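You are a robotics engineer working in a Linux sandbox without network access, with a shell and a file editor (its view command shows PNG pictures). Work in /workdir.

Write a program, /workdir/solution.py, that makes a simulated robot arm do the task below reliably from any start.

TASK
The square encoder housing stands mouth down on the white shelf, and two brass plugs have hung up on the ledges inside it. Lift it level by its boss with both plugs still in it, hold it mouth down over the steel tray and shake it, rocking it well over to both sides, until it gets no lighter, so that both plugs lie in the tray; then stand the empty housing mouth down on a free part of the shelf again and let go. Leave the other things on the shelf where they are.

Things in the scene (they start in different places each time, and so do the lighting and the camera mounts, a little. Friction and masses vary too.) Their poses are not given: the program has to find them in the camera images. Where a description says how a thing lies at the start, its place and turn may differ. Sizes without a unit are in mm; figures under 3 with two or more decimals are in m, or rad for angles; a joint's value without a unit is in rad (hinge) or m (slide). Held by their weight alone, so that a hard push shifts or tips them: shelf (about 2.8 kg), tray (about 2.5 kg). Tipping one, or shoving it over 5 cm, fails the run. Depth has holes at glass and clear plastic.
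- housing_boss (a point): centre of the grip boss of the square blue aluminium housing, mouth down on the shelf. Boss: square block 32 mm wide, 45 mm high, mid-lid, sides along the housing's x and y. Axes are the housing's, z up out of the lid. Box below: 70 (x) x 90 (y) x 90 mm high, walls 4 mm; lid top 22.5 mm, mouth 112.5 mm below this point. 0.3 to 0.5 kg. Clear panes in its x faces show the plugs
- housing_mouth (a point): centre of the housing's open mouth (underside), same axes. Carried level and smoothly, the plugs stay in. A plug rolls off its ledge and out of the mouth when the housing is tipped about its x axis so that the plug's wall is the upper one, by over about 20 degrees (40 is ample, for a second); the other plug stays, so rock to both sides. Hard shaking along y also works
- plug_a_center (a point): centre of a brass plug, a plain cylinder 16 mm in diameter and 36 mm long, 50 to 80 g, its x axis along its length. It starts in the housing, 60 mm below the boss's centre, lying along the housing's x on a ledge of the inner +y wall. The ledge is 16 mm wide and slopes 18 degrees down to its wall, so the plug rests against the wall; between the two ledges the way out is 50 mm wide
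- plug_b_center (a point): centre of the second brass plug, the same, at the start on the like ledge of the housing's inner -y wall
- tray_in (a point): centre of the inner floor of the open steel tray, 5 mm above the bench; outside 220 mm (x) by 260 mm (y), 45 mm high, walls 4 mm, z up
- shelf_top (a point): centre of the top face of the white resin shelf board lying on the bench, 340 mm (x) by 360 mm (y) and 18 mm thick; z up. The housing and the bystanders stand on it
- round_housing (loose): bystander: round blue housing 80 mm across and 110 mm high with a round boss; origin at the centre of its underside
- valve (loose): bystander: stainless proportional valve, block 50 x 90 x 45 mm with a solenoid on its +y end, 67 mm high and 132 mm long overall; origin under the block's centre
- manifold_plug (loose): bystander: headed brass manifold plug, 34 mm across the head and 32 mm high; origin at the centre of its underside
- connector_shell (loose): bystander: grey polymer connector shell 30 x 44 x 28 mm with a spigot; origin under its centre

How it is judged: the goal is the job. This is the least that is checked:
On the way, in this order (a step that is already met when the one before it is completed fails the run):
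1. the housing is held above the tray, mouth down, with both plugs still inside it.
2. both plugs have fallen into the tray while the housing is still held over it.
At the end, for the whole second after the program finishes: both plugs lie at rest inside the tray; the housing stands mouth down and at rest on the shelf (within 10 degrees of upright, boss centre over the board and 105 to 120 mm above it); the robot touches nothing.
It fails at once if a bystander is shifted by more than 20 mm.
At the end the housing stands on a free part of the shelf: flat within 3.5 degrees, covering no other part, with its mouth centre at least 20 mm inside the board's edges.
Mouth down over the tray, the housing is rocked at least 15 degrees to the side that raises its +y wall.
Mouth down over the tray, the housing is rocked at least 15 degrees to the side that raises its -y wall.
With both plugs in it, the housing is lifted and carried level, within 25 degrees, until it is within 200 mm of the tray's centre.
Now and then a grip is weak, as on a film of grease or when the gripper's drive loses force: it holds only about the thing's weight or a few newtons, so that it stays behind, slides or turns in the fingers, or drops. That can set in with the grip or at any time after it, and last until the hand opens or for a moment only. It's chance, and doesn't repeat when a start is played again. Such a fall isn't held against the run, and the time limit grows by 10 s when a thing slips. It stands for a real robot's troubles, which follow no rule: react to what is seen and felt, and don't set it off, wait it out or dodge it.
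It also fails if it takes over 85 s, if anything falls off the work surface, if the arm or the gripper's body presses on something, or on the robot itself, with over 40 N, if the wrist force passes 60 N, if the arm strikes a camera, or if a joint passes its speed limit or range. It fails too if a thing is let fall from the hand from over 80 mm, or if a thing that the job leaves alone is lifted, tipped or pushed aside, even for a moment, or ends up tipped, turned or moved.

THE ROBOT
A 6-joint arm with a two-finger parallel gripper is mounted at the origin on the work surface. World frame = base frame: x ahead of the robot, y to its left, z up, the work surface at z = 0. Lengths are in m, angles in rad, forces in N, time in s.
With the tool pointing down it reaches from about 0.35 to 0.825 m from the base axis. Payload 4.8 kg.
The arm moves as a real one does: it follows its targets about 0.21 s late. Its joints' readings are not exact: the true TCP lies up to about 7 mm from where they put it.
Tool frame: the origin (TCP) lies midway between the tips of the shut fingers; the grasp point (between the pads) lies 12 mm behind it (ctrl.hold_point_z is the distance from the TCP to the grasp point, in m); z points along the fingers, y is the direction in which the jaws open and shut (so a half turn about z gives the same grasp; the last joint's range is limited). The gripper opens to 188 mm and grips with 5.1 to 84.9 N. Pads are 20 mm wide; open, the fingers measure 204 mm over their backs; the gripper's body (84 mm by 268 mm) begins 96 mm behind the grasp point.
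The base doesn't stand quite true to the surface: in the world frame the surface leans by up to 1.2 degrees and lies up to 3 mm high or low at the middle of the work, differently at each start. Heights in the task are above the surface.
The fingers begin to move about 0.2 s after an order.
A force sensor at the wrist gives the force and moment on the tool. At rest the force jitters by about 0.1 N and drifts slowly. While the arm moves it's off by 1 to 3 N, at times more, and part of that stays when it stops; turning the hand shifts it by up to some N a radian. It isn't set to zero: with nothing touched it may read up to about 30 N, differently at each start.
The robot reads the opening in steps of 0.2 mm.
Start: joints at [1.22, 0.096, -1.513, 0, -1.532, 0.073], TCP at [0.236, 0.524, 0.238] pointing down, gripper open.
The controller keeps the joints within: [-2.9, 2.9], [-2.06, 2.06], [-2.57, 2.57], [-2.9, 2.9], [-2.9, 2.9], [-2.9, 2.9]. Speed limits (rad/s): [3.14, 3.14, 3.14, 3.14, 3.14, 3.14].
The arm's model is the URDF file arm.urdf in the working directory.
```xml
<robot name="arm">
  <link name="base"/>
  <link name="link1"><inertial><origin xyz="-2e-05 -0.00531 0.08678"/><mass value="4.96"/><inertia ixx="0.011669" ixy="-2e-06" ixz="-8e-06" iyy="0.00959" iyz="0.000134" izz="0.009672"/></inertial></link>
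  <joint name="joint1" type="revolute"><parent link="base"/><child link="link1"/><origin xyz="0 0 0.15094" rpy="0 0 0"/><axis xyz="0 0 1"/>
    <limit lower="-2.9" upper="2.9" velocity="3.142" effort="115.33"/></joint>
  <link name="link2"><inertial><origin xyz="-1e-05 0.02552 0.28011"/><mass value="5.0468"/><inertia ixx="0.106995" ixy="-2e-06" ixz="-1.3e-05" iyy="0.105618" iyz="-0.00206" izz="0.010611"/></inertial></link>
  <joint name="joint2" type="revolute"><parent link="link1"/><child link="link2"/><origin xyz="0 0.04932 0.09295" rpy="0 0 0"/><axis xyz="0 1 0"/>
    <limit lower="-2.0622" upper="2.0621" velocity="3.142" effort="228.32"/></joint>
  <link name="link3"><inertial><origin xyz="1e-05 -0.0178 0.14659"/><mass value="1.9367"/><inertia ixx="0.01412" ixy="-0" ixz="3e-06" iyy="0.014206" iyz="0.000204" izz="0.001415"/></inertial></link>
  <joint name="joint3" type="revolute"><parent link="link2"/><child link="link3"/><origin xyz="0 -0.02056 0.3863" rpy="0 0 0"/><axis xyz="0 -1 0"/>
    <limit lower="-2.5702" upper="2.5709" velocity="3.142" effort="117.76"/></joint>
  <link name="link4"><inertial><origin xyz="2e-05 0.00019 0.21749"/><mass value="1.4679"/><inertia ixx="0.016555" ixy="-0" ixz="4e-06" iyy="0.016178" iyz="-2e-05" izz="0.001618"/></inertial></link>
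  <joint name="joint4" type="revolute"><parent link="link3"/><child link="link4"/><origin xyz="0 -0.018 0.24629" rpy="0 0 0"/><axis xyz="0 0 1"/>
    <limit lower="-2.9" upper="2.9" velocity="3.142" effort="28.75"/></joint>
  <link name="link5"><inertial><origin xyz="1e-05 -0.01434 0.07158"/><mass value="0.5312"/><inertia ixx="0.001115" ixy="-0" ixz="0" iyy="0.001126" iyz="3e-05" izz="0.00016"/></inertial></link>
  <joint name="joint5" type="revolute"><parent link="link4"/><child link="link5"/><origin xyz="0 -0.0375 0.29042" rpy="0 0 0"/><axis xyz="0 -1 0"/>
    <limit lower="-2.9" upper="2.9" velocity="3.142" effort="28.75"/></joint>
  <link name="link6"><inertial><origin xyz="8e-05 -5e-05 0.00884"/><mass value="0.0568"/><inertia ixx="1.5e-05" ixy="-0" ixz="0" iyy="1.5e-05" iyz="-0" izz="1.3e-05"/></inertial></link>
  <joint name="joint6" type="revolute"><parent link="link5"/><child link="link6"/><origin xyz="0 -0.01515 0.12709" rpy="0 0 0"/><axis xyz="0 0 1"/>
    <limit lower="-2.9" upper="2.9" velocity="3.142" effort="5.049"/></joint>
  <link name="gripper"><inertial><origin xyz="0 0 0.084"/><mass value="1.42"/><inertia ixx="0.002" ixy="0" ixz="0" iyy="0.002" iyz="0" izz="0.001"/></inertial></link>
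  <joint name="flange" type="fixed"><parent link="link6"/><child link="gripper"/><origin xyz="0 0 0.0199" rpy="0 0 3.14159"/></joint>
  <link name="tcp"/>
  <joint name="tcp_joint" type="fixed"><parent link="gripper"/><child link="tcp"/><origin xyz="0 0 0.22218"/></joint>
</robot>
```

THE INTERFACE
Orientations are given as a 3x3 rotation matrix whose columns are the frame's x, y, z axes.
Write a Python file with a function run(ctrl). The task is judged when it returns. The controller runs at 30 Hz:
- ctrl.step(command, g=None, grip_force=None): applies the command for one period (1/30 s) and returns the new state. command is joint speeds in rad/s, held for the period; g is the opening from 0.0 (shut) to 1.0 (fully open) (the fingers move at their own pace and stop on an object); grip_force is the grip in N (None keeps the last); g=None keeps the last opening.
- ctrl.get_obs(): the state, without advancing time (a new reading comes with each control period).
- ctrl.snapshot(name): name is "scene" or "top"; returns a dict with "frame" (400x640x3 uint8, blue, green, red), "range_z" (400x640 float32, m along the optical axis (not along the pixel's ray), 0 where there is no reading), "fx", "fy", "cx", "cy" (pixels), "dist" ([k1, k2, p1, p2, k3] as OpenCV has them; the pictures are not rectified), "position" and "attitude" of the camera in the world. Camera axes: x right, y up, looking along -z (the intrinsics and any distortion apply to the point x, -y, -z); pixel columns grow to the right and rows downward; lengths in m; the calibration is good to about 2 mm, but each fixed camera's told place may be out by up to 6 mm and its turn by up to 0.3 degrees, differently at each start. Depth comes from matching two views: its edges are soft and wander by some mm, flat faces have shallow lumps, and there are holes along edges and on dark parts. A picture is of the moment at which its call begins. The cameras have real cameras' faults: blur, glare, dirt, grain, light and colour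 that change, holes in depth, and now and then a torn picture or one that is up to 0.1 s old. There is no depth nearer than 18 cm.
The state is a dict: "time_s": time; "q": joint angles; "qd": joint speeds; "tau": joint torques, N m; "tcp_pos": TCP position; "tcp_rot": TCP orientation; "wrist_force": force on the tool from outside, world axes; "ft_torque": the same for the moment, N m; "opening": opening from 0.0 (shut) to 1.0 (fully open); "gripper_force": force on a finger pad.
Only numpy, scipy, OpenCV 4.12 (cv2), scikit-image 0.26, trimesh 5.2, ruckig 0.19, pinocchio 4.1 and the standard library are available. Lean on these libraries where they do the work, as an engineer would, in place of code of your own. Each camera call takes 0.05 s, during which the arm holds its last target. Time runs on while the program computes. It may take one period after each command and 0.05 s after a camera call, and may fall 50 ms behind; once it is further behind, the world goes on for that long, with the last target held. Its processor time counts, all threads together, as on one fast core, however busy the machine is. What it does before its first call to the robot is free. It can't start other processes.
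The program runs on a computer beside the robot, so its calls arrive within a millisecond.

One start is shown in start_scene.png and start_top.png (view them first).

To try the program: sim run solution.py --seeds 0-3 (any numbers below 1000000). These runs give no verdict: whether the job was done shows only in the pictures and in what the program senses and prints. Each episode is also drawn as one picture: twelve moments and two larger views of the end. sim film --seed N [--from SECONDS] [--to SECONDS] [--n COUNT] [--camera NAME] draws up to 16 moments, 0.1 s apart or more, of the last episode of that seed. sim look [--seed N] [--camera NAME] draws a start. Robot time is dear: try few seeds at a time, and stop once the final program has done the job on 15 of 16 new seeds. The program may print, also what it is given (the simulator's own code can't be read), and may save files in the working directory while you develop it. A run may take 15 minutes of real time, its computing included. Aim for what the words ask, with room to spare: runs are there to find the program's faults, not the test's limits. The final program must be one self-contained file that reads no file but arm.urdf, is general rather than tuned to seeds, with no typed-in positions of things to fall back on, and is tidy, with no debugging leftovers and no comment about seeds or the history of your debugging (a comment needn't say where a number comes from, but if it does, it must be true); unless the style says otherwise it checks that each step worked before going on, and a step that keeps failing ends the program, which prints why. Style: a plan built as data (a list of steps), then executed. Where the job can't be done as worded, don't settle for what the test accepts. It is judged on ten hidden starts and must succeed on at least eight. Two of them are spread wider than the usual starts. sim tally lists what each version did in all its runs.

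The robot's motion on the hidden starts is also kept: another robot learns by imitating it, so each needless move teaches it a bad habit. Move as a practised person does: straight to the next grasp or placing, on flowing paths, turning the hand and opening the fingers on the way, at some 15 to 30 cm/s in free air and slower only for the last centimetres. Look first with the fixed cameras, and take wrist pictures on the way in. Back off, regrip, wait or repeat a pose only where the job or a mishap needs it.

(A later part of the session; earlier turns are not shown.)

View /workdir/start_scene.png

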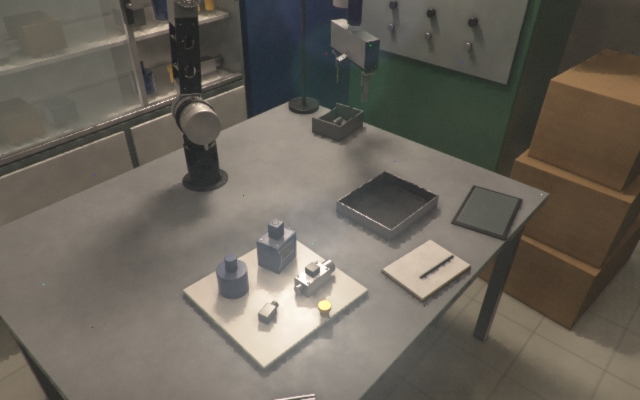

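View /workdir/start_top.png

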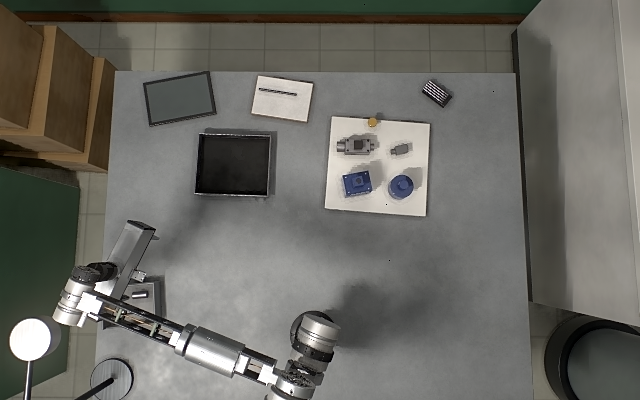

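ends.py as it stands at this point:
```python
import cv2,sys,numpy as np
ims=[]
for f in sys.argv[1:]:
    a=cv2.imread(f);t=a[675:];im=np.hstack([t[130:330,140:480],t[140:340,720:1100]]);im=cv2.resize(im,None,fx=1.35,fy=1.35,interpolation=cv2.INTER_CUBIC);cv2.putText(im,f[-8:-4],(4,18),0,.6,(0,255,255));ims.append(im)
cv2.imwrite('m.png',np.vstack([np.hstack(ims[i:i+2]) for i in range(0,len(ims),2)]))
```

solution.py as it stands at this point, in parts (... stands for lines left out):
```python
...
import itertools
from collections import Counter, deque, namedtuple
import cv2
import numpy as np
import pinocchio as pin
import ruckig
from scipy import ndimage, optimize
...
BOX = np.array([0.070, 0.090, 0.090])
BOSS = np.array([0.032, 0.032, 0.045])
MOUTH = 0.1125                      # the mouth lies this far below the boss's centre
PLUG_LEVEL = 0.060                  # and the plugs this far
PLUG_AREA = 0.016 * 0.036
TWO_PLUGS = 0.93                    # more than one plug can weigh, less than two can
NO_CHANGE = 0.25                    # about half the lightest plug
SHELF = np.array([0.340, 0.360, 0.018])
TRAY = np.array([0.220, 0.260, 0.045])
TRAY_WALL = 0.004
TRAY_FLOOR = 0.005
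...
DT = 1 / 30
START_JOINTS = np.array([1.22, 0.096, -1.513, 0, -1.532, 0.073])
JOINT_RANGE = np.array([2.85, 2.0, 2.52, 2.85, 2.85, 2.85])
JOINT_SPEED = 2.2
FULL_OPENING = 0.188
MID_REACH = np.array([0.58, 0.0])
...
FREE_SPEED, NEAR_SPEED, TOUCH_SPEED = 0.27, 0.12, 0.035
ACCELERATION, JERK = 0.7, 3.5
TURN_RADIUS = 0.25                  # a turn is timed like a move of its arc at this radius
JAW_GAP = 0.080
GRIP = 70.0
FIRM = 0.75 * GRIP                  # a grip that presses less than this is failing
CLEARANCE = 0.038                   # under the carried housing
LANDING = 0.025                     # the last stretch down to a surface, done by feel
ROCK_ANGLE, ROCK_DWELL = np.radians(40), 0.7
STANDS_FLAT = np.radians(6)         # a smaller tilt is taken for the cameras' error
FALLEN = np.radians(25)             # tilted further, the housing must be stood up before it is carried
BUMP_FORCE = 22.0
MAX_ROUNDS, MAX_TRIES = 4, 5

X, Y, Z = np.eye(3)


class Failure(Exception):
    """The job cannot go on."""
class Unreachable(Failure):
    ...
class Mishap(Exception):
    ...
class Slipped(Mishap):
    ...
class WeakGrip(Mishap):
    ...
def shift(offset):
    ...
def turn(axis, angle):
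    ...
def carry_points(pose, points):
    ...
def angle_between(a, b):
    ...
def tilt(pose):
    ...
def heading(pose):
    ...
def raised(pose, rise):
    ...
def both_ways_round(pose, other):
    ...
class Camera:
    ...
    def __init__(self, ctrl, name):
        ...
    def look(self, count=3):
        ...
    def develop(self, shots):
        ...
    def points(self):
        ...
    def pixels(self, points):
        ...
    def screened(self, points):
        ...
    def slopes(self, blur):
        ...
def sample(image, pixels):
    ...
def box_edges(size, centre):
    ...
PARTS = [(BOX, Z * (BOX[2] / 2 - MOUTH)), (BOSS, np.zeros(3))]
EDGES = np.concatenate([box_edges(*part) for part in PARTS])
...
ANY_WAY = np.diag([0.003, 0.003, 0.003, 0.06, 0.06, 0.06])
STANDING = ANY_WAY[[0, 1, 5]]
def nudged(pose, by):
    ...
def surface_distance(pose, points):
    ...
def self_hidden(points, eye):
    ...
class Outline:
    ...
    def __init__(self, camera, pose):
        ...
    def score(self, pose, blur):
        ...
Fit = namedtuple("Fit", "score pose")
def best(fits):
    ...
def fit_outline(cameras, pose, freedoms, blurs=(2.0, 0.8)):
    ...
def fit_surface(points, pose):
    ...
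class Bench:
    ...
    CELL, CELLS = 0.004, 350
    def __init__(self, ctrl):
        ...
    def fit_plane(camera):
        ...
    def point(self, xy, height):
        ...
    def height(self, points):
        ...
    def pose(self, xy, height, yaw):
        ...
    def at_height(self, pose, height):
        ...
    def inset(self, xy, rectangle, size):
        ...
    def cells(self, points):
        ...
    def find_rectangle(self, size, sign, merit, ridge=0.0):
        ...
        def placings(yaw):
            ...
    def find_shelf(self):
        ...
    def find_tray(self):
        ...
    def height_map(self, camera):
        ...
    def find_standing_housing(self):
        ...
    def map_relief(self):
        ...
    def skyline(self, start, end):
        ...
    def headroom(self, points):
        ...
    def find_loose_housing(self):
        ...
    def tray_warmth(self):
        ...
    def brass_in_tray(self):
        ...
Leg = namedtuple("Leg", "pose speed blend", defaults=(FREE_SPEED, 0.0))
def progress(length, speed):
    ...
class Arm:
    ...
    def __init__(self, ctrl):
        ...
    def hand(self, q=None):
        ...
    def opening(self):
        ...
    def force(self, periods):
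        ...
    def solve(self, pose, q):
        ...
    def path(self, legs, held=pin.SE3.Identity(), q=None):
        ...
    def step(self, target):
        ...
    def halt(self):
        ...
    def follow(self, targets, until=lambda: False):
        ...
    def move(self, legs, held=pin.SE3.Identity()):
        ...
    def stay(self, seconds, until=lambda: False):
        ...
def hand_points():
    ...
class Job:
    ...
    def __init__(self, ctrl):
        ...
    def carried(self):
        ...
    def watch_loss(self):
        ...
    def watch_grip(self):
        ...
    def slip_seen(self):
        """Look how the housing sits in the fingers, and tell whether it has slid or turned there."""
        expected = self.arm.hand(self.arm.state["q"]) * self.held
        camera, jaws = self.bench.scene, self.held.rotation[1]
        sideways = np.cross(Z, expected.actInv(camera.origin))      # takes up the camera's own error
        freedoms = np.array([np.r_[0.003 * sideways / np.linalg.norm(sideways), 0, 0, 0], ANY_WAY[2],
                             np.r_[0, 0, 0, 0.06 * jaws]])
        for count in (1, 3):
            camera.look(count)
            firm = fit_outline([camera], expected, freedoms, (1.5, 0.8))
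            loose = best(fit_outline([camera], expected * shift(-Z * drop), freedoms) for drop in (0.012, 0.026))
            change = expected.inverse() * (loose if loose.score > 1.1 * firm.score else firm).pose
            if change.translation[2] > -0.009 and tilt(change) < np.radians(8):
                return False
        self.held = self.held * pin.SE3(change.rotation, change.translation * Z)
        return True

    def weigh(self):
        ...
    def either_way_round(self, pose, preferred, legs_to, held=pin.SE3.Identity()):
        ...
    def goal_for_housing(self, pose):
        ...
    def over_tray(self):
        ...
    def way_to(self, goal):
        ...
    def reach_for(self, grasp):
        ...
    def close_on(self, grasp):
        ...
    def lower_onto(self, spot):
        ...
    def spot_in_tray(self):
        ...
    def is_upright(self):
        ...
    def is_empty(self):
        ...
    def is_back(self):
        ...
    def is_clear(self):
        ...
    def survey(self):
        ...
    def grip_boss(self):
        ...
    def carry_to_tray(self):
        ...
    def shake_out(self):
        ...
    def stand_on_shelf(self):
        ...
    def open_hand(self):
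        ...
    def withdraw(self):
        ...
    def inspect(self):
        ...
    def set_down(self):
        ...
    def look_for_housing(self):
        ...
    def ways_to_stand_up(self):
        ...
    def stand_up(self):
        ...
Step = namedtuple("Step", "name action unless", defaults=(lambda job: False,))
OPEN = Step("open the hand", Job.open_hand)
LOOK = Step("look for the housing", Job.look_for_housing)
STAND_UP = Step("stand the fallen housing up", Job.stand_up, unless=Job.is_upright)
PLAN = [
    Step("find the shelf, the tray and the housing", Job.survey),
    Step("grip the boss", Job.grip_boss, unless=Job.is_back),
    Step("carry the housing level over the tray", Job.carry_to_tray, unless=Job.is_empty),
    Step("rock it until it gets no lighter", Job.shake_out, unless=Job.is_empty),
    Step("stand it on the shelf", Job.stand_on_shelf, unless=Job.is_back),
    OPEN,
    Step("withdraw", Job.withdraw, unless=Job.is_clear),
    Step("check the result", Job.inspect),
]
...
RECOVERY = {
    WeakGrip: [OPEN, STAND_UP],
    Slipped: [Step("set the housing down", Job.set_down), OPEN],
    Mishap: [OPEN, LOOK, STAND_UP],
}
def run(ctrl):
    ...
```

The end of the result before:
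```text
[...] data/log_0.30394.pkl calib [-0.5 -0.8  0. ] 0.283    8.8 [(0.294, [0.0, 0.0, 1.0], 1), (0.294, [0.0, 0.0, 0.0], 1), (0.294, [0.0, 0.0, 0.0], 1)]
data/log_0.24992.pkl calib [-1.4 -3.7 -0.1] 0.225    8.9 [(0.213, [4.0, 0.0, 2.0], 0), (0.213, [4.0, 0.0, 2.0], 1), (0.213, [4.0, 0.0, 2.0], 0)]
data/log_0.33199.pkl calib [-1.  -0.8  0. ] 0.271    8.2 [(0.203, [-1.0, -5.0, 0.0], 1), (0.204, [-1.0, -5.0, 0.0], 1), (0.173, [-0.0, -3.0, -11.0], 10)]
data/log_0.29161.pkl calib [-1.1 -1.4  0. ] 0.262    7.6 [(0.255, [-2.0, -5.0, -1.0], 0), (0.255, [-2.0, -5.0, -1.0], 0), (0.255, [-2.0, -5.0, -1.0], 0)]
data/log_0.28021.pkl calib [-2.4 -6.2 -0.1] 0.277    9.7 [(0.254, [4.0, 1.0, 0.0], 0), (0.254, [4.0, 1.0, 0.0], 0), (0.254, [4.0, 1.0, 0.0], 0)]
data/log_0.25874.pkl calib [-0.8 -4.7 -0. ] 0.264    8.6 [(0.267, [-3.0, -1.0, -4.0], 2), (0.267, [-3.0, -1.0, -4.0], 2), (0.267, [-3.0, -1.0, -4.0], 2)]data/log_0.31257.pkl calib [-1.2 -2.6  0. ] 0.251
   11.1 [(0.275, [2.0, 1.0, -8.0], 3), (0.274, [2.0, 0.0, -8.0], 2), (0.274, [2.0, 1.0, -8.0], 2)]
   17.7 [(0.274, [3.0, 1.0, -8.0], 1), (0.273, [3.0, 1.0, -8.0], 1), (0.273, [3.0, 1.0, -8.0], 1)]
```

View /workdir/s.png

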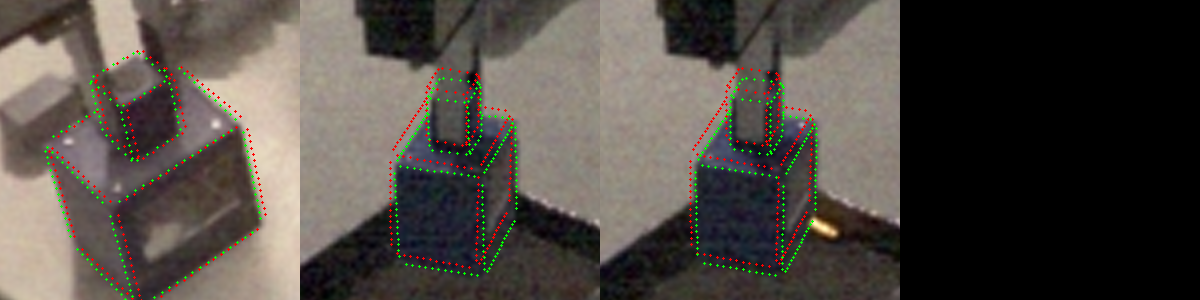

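```bash
cd /workdir; python - <<'E'
s=open('solution.py').read()
a="            if change.translation[2] > -0.009 and tilt(change) < np.radians(8):\n"
assert a in s
s=s.replace(a,"            if change.translation[2] > -SLID and tilt(change) < TURNED:\n")
s=s.replace("BUMP_FORCE = 22.0\n","SLID, TURNED = 0.014, np.radians(11)    # more than camera and arm disagree about a firmly held housing\nBUMP_FORCE = 22.0\n")
open('solution.py','w').write(s)
E
md5sum solution.py; sim run solution.py --seeds 3000-3007 | grep -v -E '^  printed|drawn'; python ends.py pics/film_*_300?.png
```

View /workdir/m.png

```text
cdcb3eaab291f04a78e769422c80d636  solution.py
seed 3000: ran (31.52 s, 0.67 s of it while the program computed)
  peaks (forces smoothed over 0.04 s; joint_speed as a share of its limit): {'wrist_N': 18.5, 'joint_speed': 0.35}
    rocked the housing from 5.77 N down to 4.78 N
    the housing stands on the shelf; brass seen in the tray: 2.3 plugs' worth
    done
seed 3001: ran (21.57 s, 0.63 s of it while the program computed)
  peaks (forces smoothed over 0.04 s; joint_speed as a share of its limit): {'wrist_N': 13.98, 'joint_speed': 0.35}
    rocked the housing from 6.17 N down to 4.80 N
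    the housing stands on the shelf; brass seen in the tray: 2.1 plugs' worth
    done
seed 3002: ran (22.53 s, 0.73 s of it while the program computed)
  peaks (forces smoothed over 0.04 s; joint_speed as a share of its limit): {'wrist_N': 19.26, 'joint_speed': 0.35}
    rocked the housing from 4.63 N down to 3.50 N
    the housing stands on the shelf; brass seen in the tray: 2.1 plugs' worth
    done
seed 3003: ran (21.52 s, 0.68 s of it while the program computed)
  peaks (forces smoothed over 0.04 s; joint_speed as a share of its limit): {'wrist_N': 10.07, 'joint_speed': 0.34}
    rocked the housing from 6.03 N down to 4.93 N
    the housing stands on the shelf; brass seen in the tray: 1.6 plugs' worth
    done
seed 3004: ran (22.15 s, 0.72 s of it while the program computed)
  peaks (forces smoothed over 0.04 s; joint_speed as a share of its limit): {'wrist_N': 8.52, 'joint_speed': 0.35}
    rocked the housing from 4.88 N down to 3.84 N
    the housing stands on the shelf; brass seen in the tray: 1.7 plugs' worth
    done
seed 3005: ran (24.64 s, 0.68 s of it while the program computed)
  peaks (forces smoothed over 0.04 s; joint_speed as a share of its limit): {'wrist_N': 11.34, 'joint_speed': 0.36}
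    rocked the housing from 4.44 N down to 3.34 N
    the housing stands on the shelf; brass seen in the tray: 3.1 plugs' worth
    done
seed 3006: ran (35.72 s, 0.8 s of it while the program computed)
  peaks (forces smoothed over 0.04 s; joint_speed as a share of its limit): {'wrist_N': 12.39, 'joint_speed': 0.35}
    rock it until it gets no lighter: the grip has weakened
    rocked the housing from 4.56 N down to 4.73 N
    the housing stands on the shelf; brass seen in the tray: 2.0 plugs' worth
    done
seed 3007: ran (24.04 s, 0.68 s of it while the program computed)
  peaks (forces smoothed over 0.04 s; joint_speed as a share of its limit): {'wrist_N': 11.88, 'joint_speed': 0.34}
    rocked the housing from 5.69 N down to 4.63 N
    the housing stands on the shelf; brass seen in the tray: 2.2 plugs' worth
    done
8 run
```

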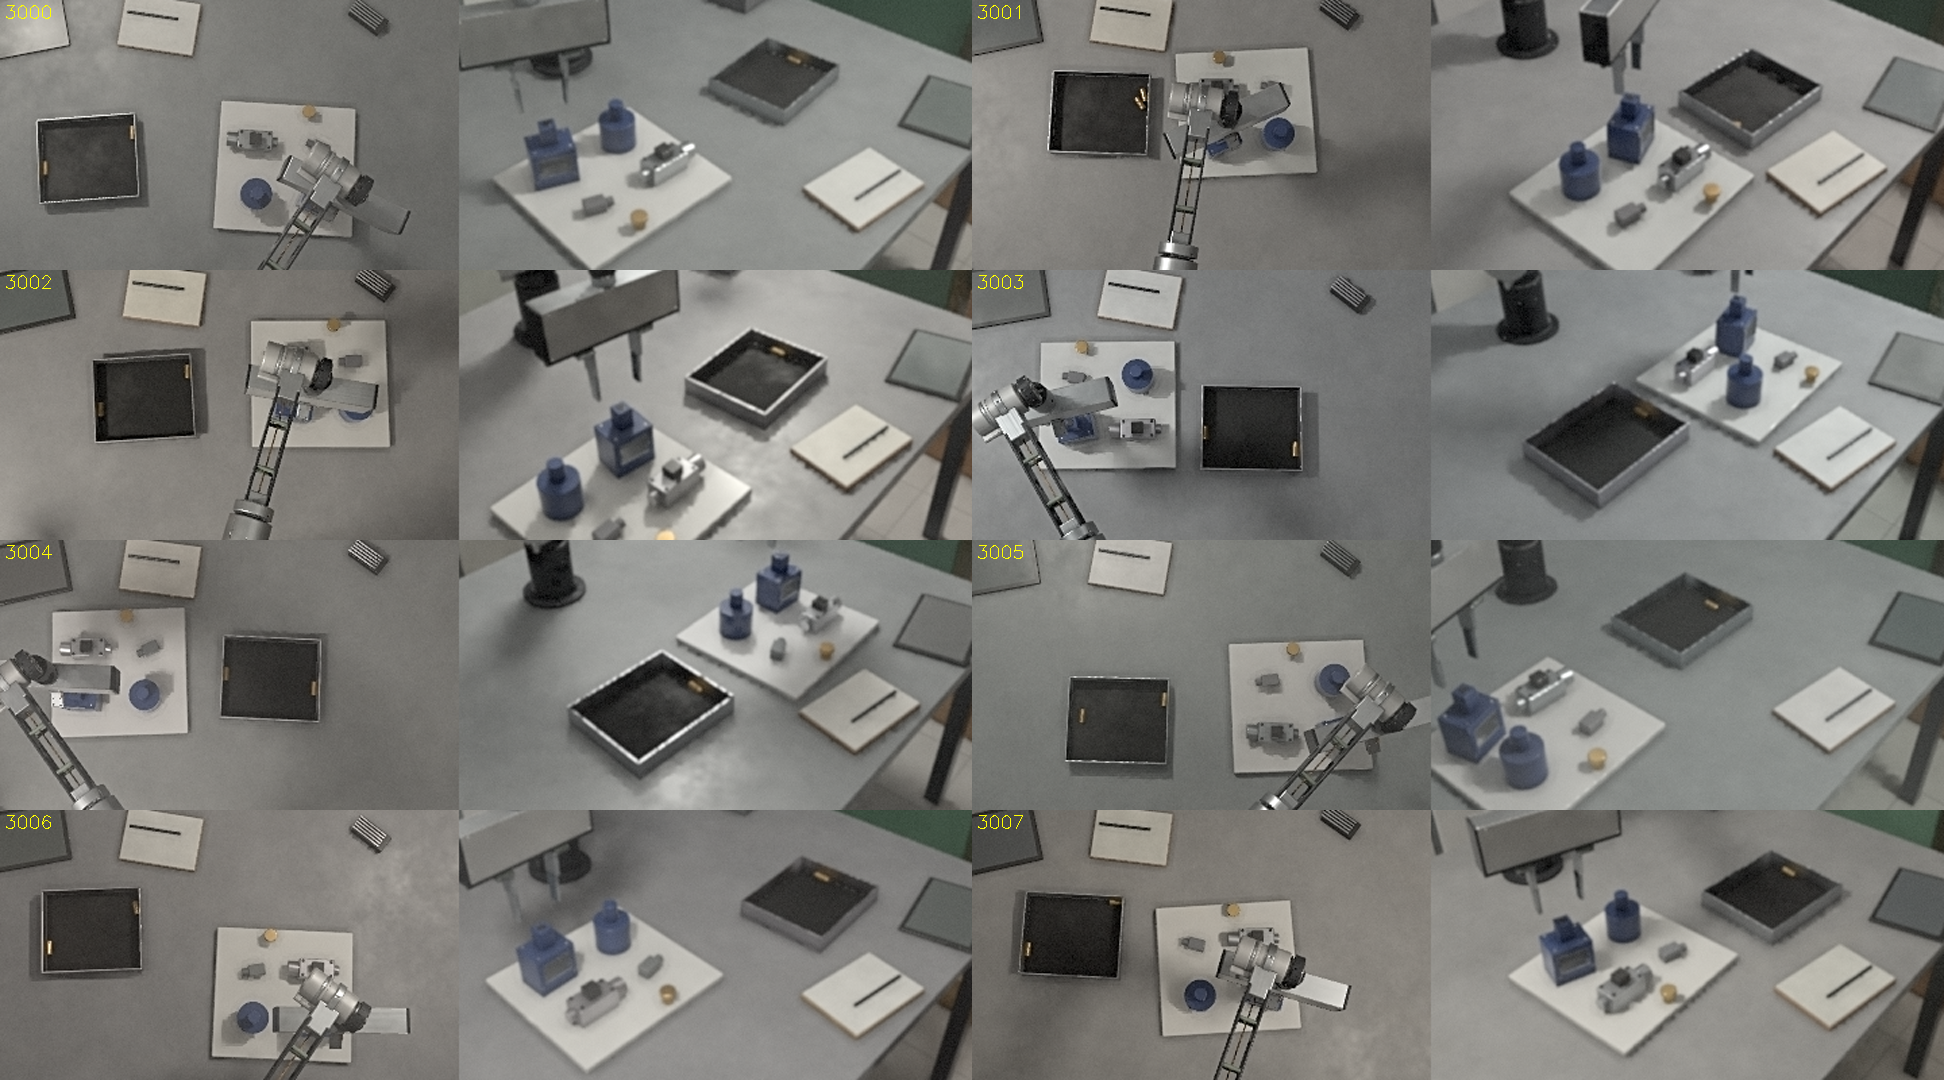

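```bash
cd /workdir; sim run solution.py --seeds 3008-3015 | grep -v -E '^  printed|drawn'; python ends.py pics/film_*_300[89].png pics/film_*_301?.png; cp $(sim film --seed 3006 --from 14 --to 24 --n 16 | cut -d' ' -f2) s.png
```

View /workdir/m.png

View /workdir/s.png

```text
seed 3008: ran (21.37 s, 0.71 s of it while the program computed)
  peaks (forces smoothed over 0.04 s; joint_speed as a share of its limit): {'wrist_N': 15.59, 'joint_speed': 0.34}
    rocked the housing from 4.48 N down to 3.33 N
    the housing stands on the shelf; brass seen in the tray: 1.5 plugs' worth
    done
seed 3009: ran (27.21 s, 0.86 s of it while the program computed)
  peaks (forces smoothed over 0.04 s; joint_speed as a share of its limit): {'wrist_N': 12.41, 'joint_speed': 0.34}
    rocked the housing from 4.15 N down to 3.26 N
    the housing stands on the shelf; brass seen in the tray: 2.1 plugs' worth
    done
seed 3010: ran (24.93 s, 0.7 s of it while the program computed)
  peaks (forces smoothed over 0.04 s; joint_speed as a share of its limit): {'wrist_N': 16.43, 'joint_speed': 0.34}
    rocked the housing from 4.97 N down to 3.74 N
    the housing stands on the shelf; brass seen in the tray: 1.8 plugs' worth
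    done
seed 3011: ran (21.68 s, 0.65 s of it while the program computed)
  peaks (forces smoothed over 0.04 s; joint_speed as a share of its limit): {'wrist_N': 7.18, 'joint_speed': 0.35}
    rocked the housing from 5.06 N down to 3.71 N
    the housing stands on the shelf; brass seen in the tray: 1.8 plugs' worth
    done
seed 3012: ran (24.1 s, 0.87 s of it while the program computed)
  peaks (forces smoothed over 0.04 s; joint_speed as a share of its limit): {'wrist_N': 14.36, 'joint_speed': 0.34}
    rocked the housing from 5.57 N down to 4.51 N
    the housing stands on the shelf; brass seen in the tray: 2.3 plugs' worth
    done
seed 3013: ran (23.94 s, 0.64 s of it while the program computed)
  peaks (forces smoothed over 0.04 s; joint_speed as a share of its limit): {'wrist_N': 9.1, 'joint_speed': 0.34}
    rocked the housing from 5.23 N down to 4.07 N
    the housing stands on the shelf; brass seen in the tray: 1.9 plugs' worth
    done
seed 3014: ran (23.09 s, 0.72 s of it while the program computed)
  peaks (forces smoothed over 0.04 s; joint_speed as a share of its limit): {'wrist_N': 12.49, 'joint_speed': 0.34}
    rocked the housing from 5.02 N down to 3.82 N
    the housing stands on the shelf; brass seen in the tray: 1.9 plugs' worth
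    done
seed 3015: ran (23.61 s, 0.68 s of it while the program computed)
  peaks (forces smoothed over 0.04 s; joint_speed as a share of its limit): {'wrist_N': 20.51, 'joint_speed': 0.35}
    rocked the housing from 5.27 N down to 3.67 N
    the housing stands on the shelf; brass seen in the tray: 2.7 plugs' worth
    done
8 run
```

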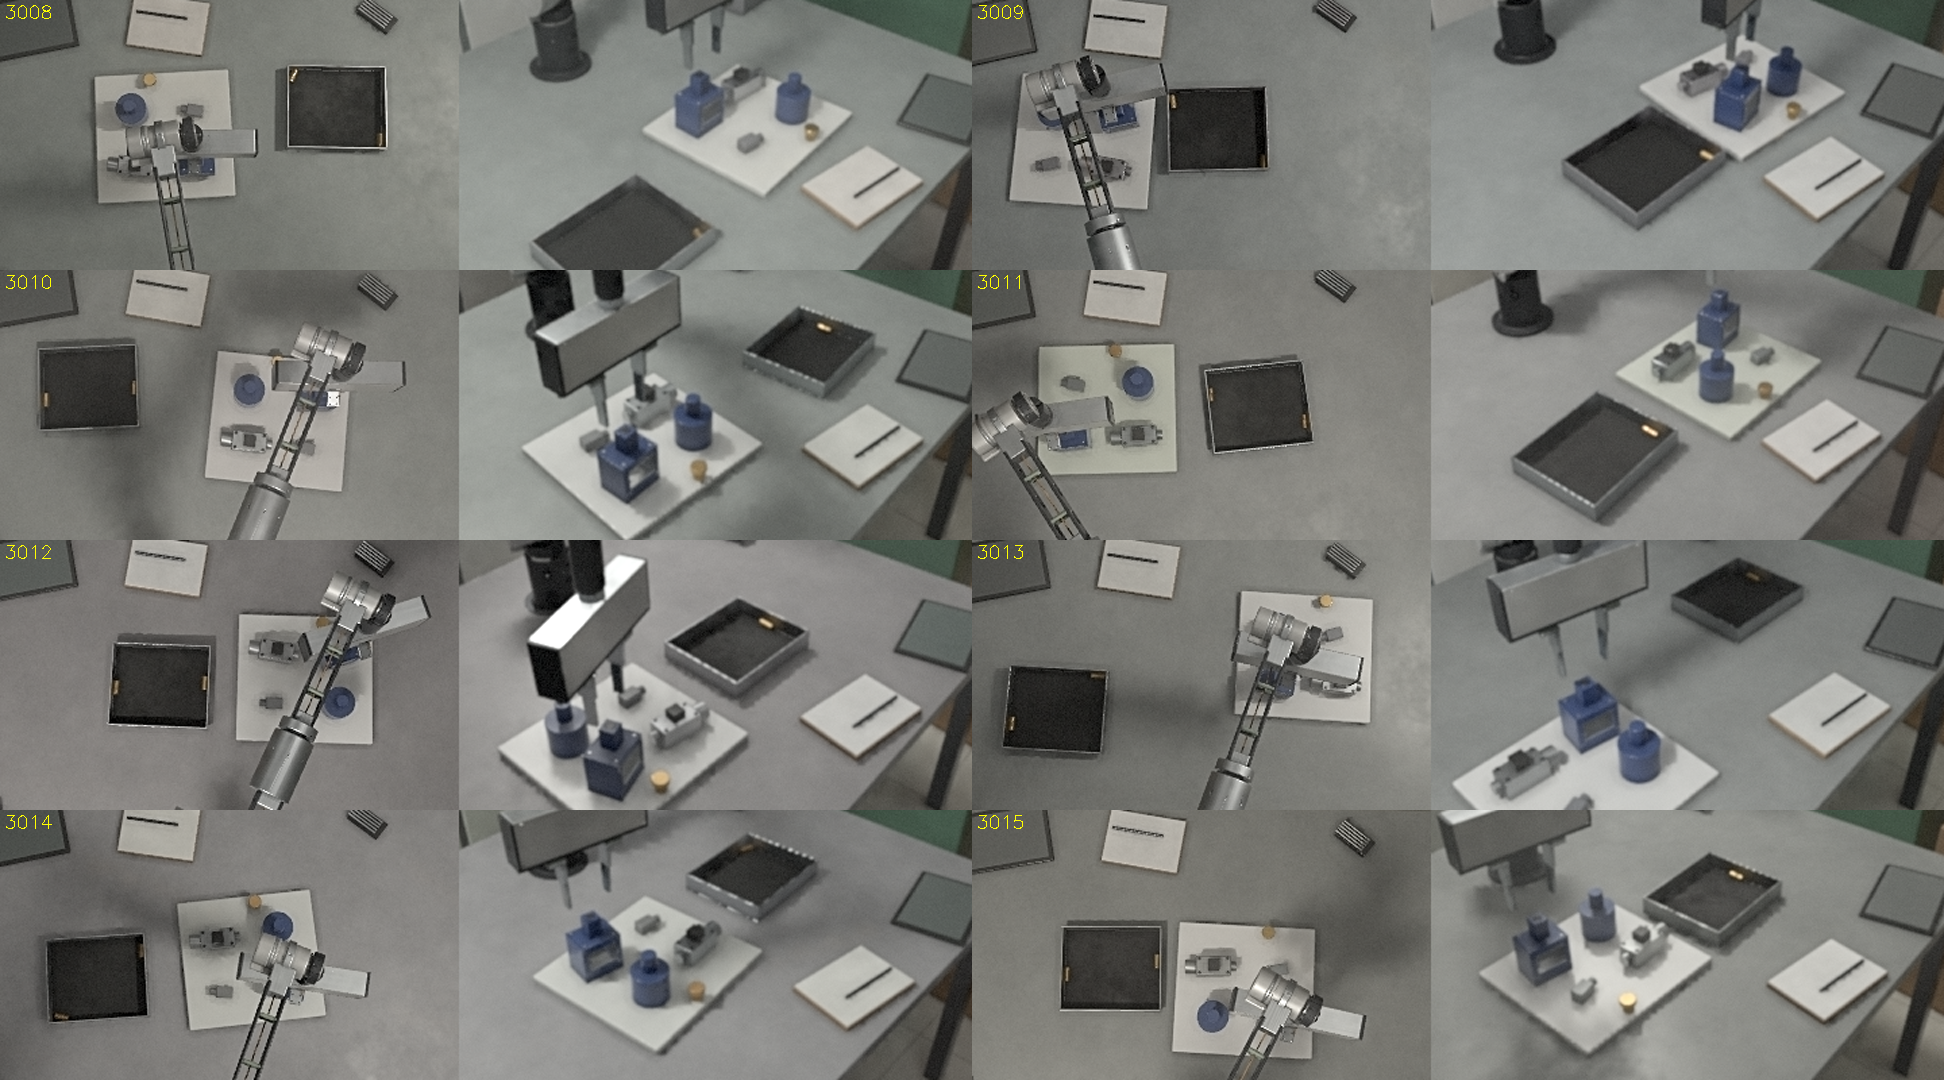

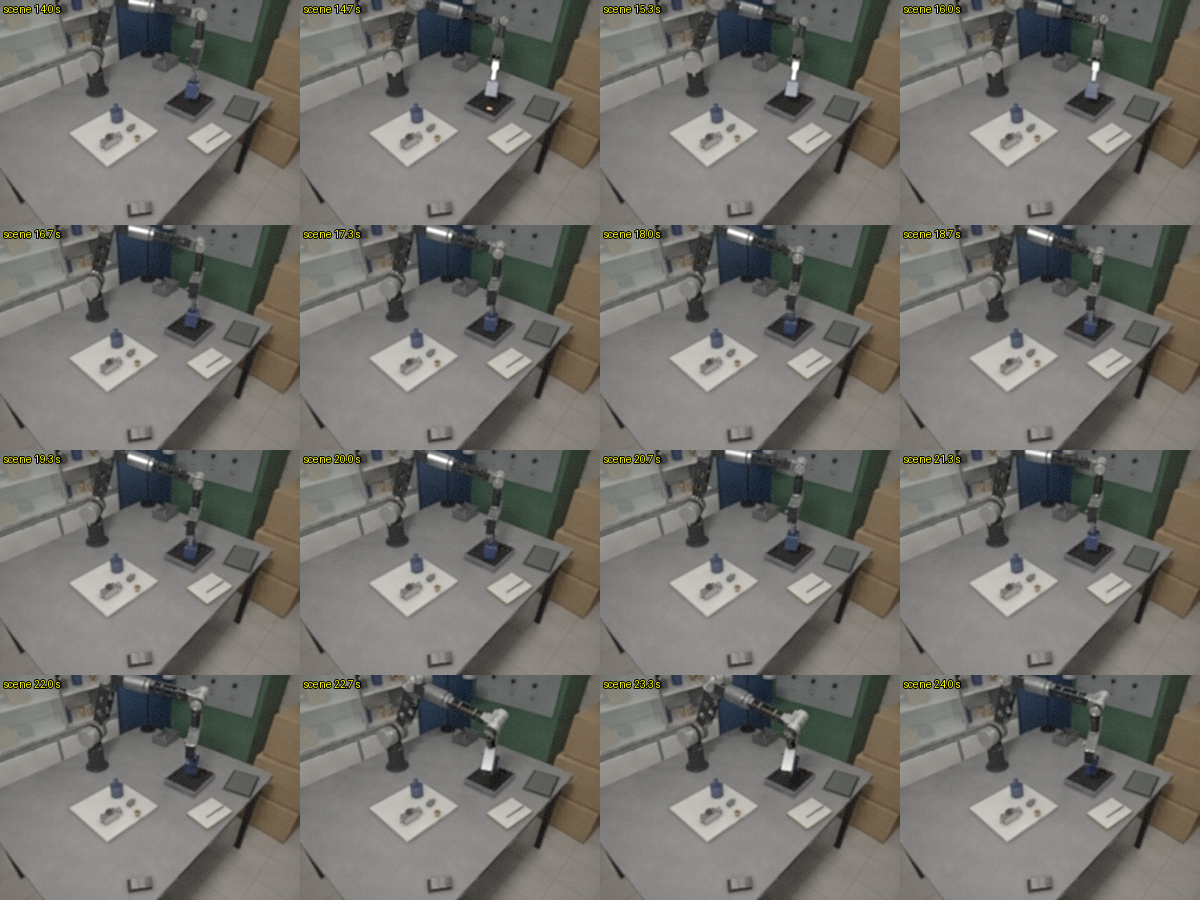

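```bash
cd /workdir; python - <<'E'
import cv2,glob,numpy as np
ims=[]
for f in sorted(glob.glob('pics/film_*_30??.png'),key=lambda f:f[-8:]):
    a=cv2.imread(f);x,y=a[70:200,50:250],a[520:650,950:1150];g=lambda i:cv2.cvtColor(i,cv2.COLOR_BGR2GRAY)
    ims.append(cv2.resize(np.dstack([g(x),g(x),g(y)]),None,fx=2.3,fy=2.3,interpolation=cv2.INTER_CUBIC))
cv2.imwrite('m.png',np.vstack([np.hstack(ims[i:i+4]) for i in range(0,16,4)]))
E
md5sum solution.py; sim tally | tail -22; grep -n -i -E 'seed|debug|pickle|open\(' solution.py
```

View /workdir/m.png

```text
cdcb3eaab291f04a78e769422c80d636  solution.py
versions 1-8: 30 runs
version 9, dev.py: 2 runs, on seeds 20-21; peak wrist force 8 N, highest fall 104 mm, largest shift of a thing to be left alone 7 mm
version 10, dev.py: 2 runs, on seeds 22-23; peak wrist force 14 N, highest fall 67 mm, largest shift of a thing to be left alone 0 mm
version 11, dev.py: 2 runs, on seeds 20-21; peak wrist force 15 N, highest fall 115 mm, largest shift of a thing to be left alone 7 mm
version 12, dev.py: 1 runs, on seeds 24; peak wrist force 14 N, highest fall 75 mm, largest shift of a thing to be left alone 0 mm
version 13, dev.py: 1 runs, on seeds 25; peak wrist force 8 N, highest fall 76 mm, largest shift of a thing to be left alone 0 mm
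version 14, dev.py: 1 runs, on seeds 26; peak wrist force 15 N, highest fall 64 mm, largest shift of a thing to be left alone 0 mm
version 15, dev.py: 1 runs, on seeds 27; peak wrist force 10 N, highest fall 69 mm, largest shift of a thing to be left alone 0 mm
version 16, dev.py: 1 runs, on seeds 28; peak wrist force 18 N, highest fall 63 mm, largest shift of a thing to be left alone 0 mm
version 17, solution.py: 8 runs, on seeds 1000-1007; peak wrist force 16 N, highest fall 135 mm, largest shift of a thing to be left alone 8 mm
version 18, solution.py: 8 runs, on seeds 1007,2000-2006; peak wrist force 15 N, highest fall 132 mm, largest shift of a thing to be left alone 0 mm
version 19, dev.py: 1 runs, on seeds 2004; peak wrist force 8 N, highest fall 73 mm, largest shift of a thing to be left alone 0 mm
version 20, solution.py as it stands: 16 runs, on seeds 3000-3015; peak wrist force 20 N, highest fall 125 mm, largest shift of a thing to be left alone 0 mm
```

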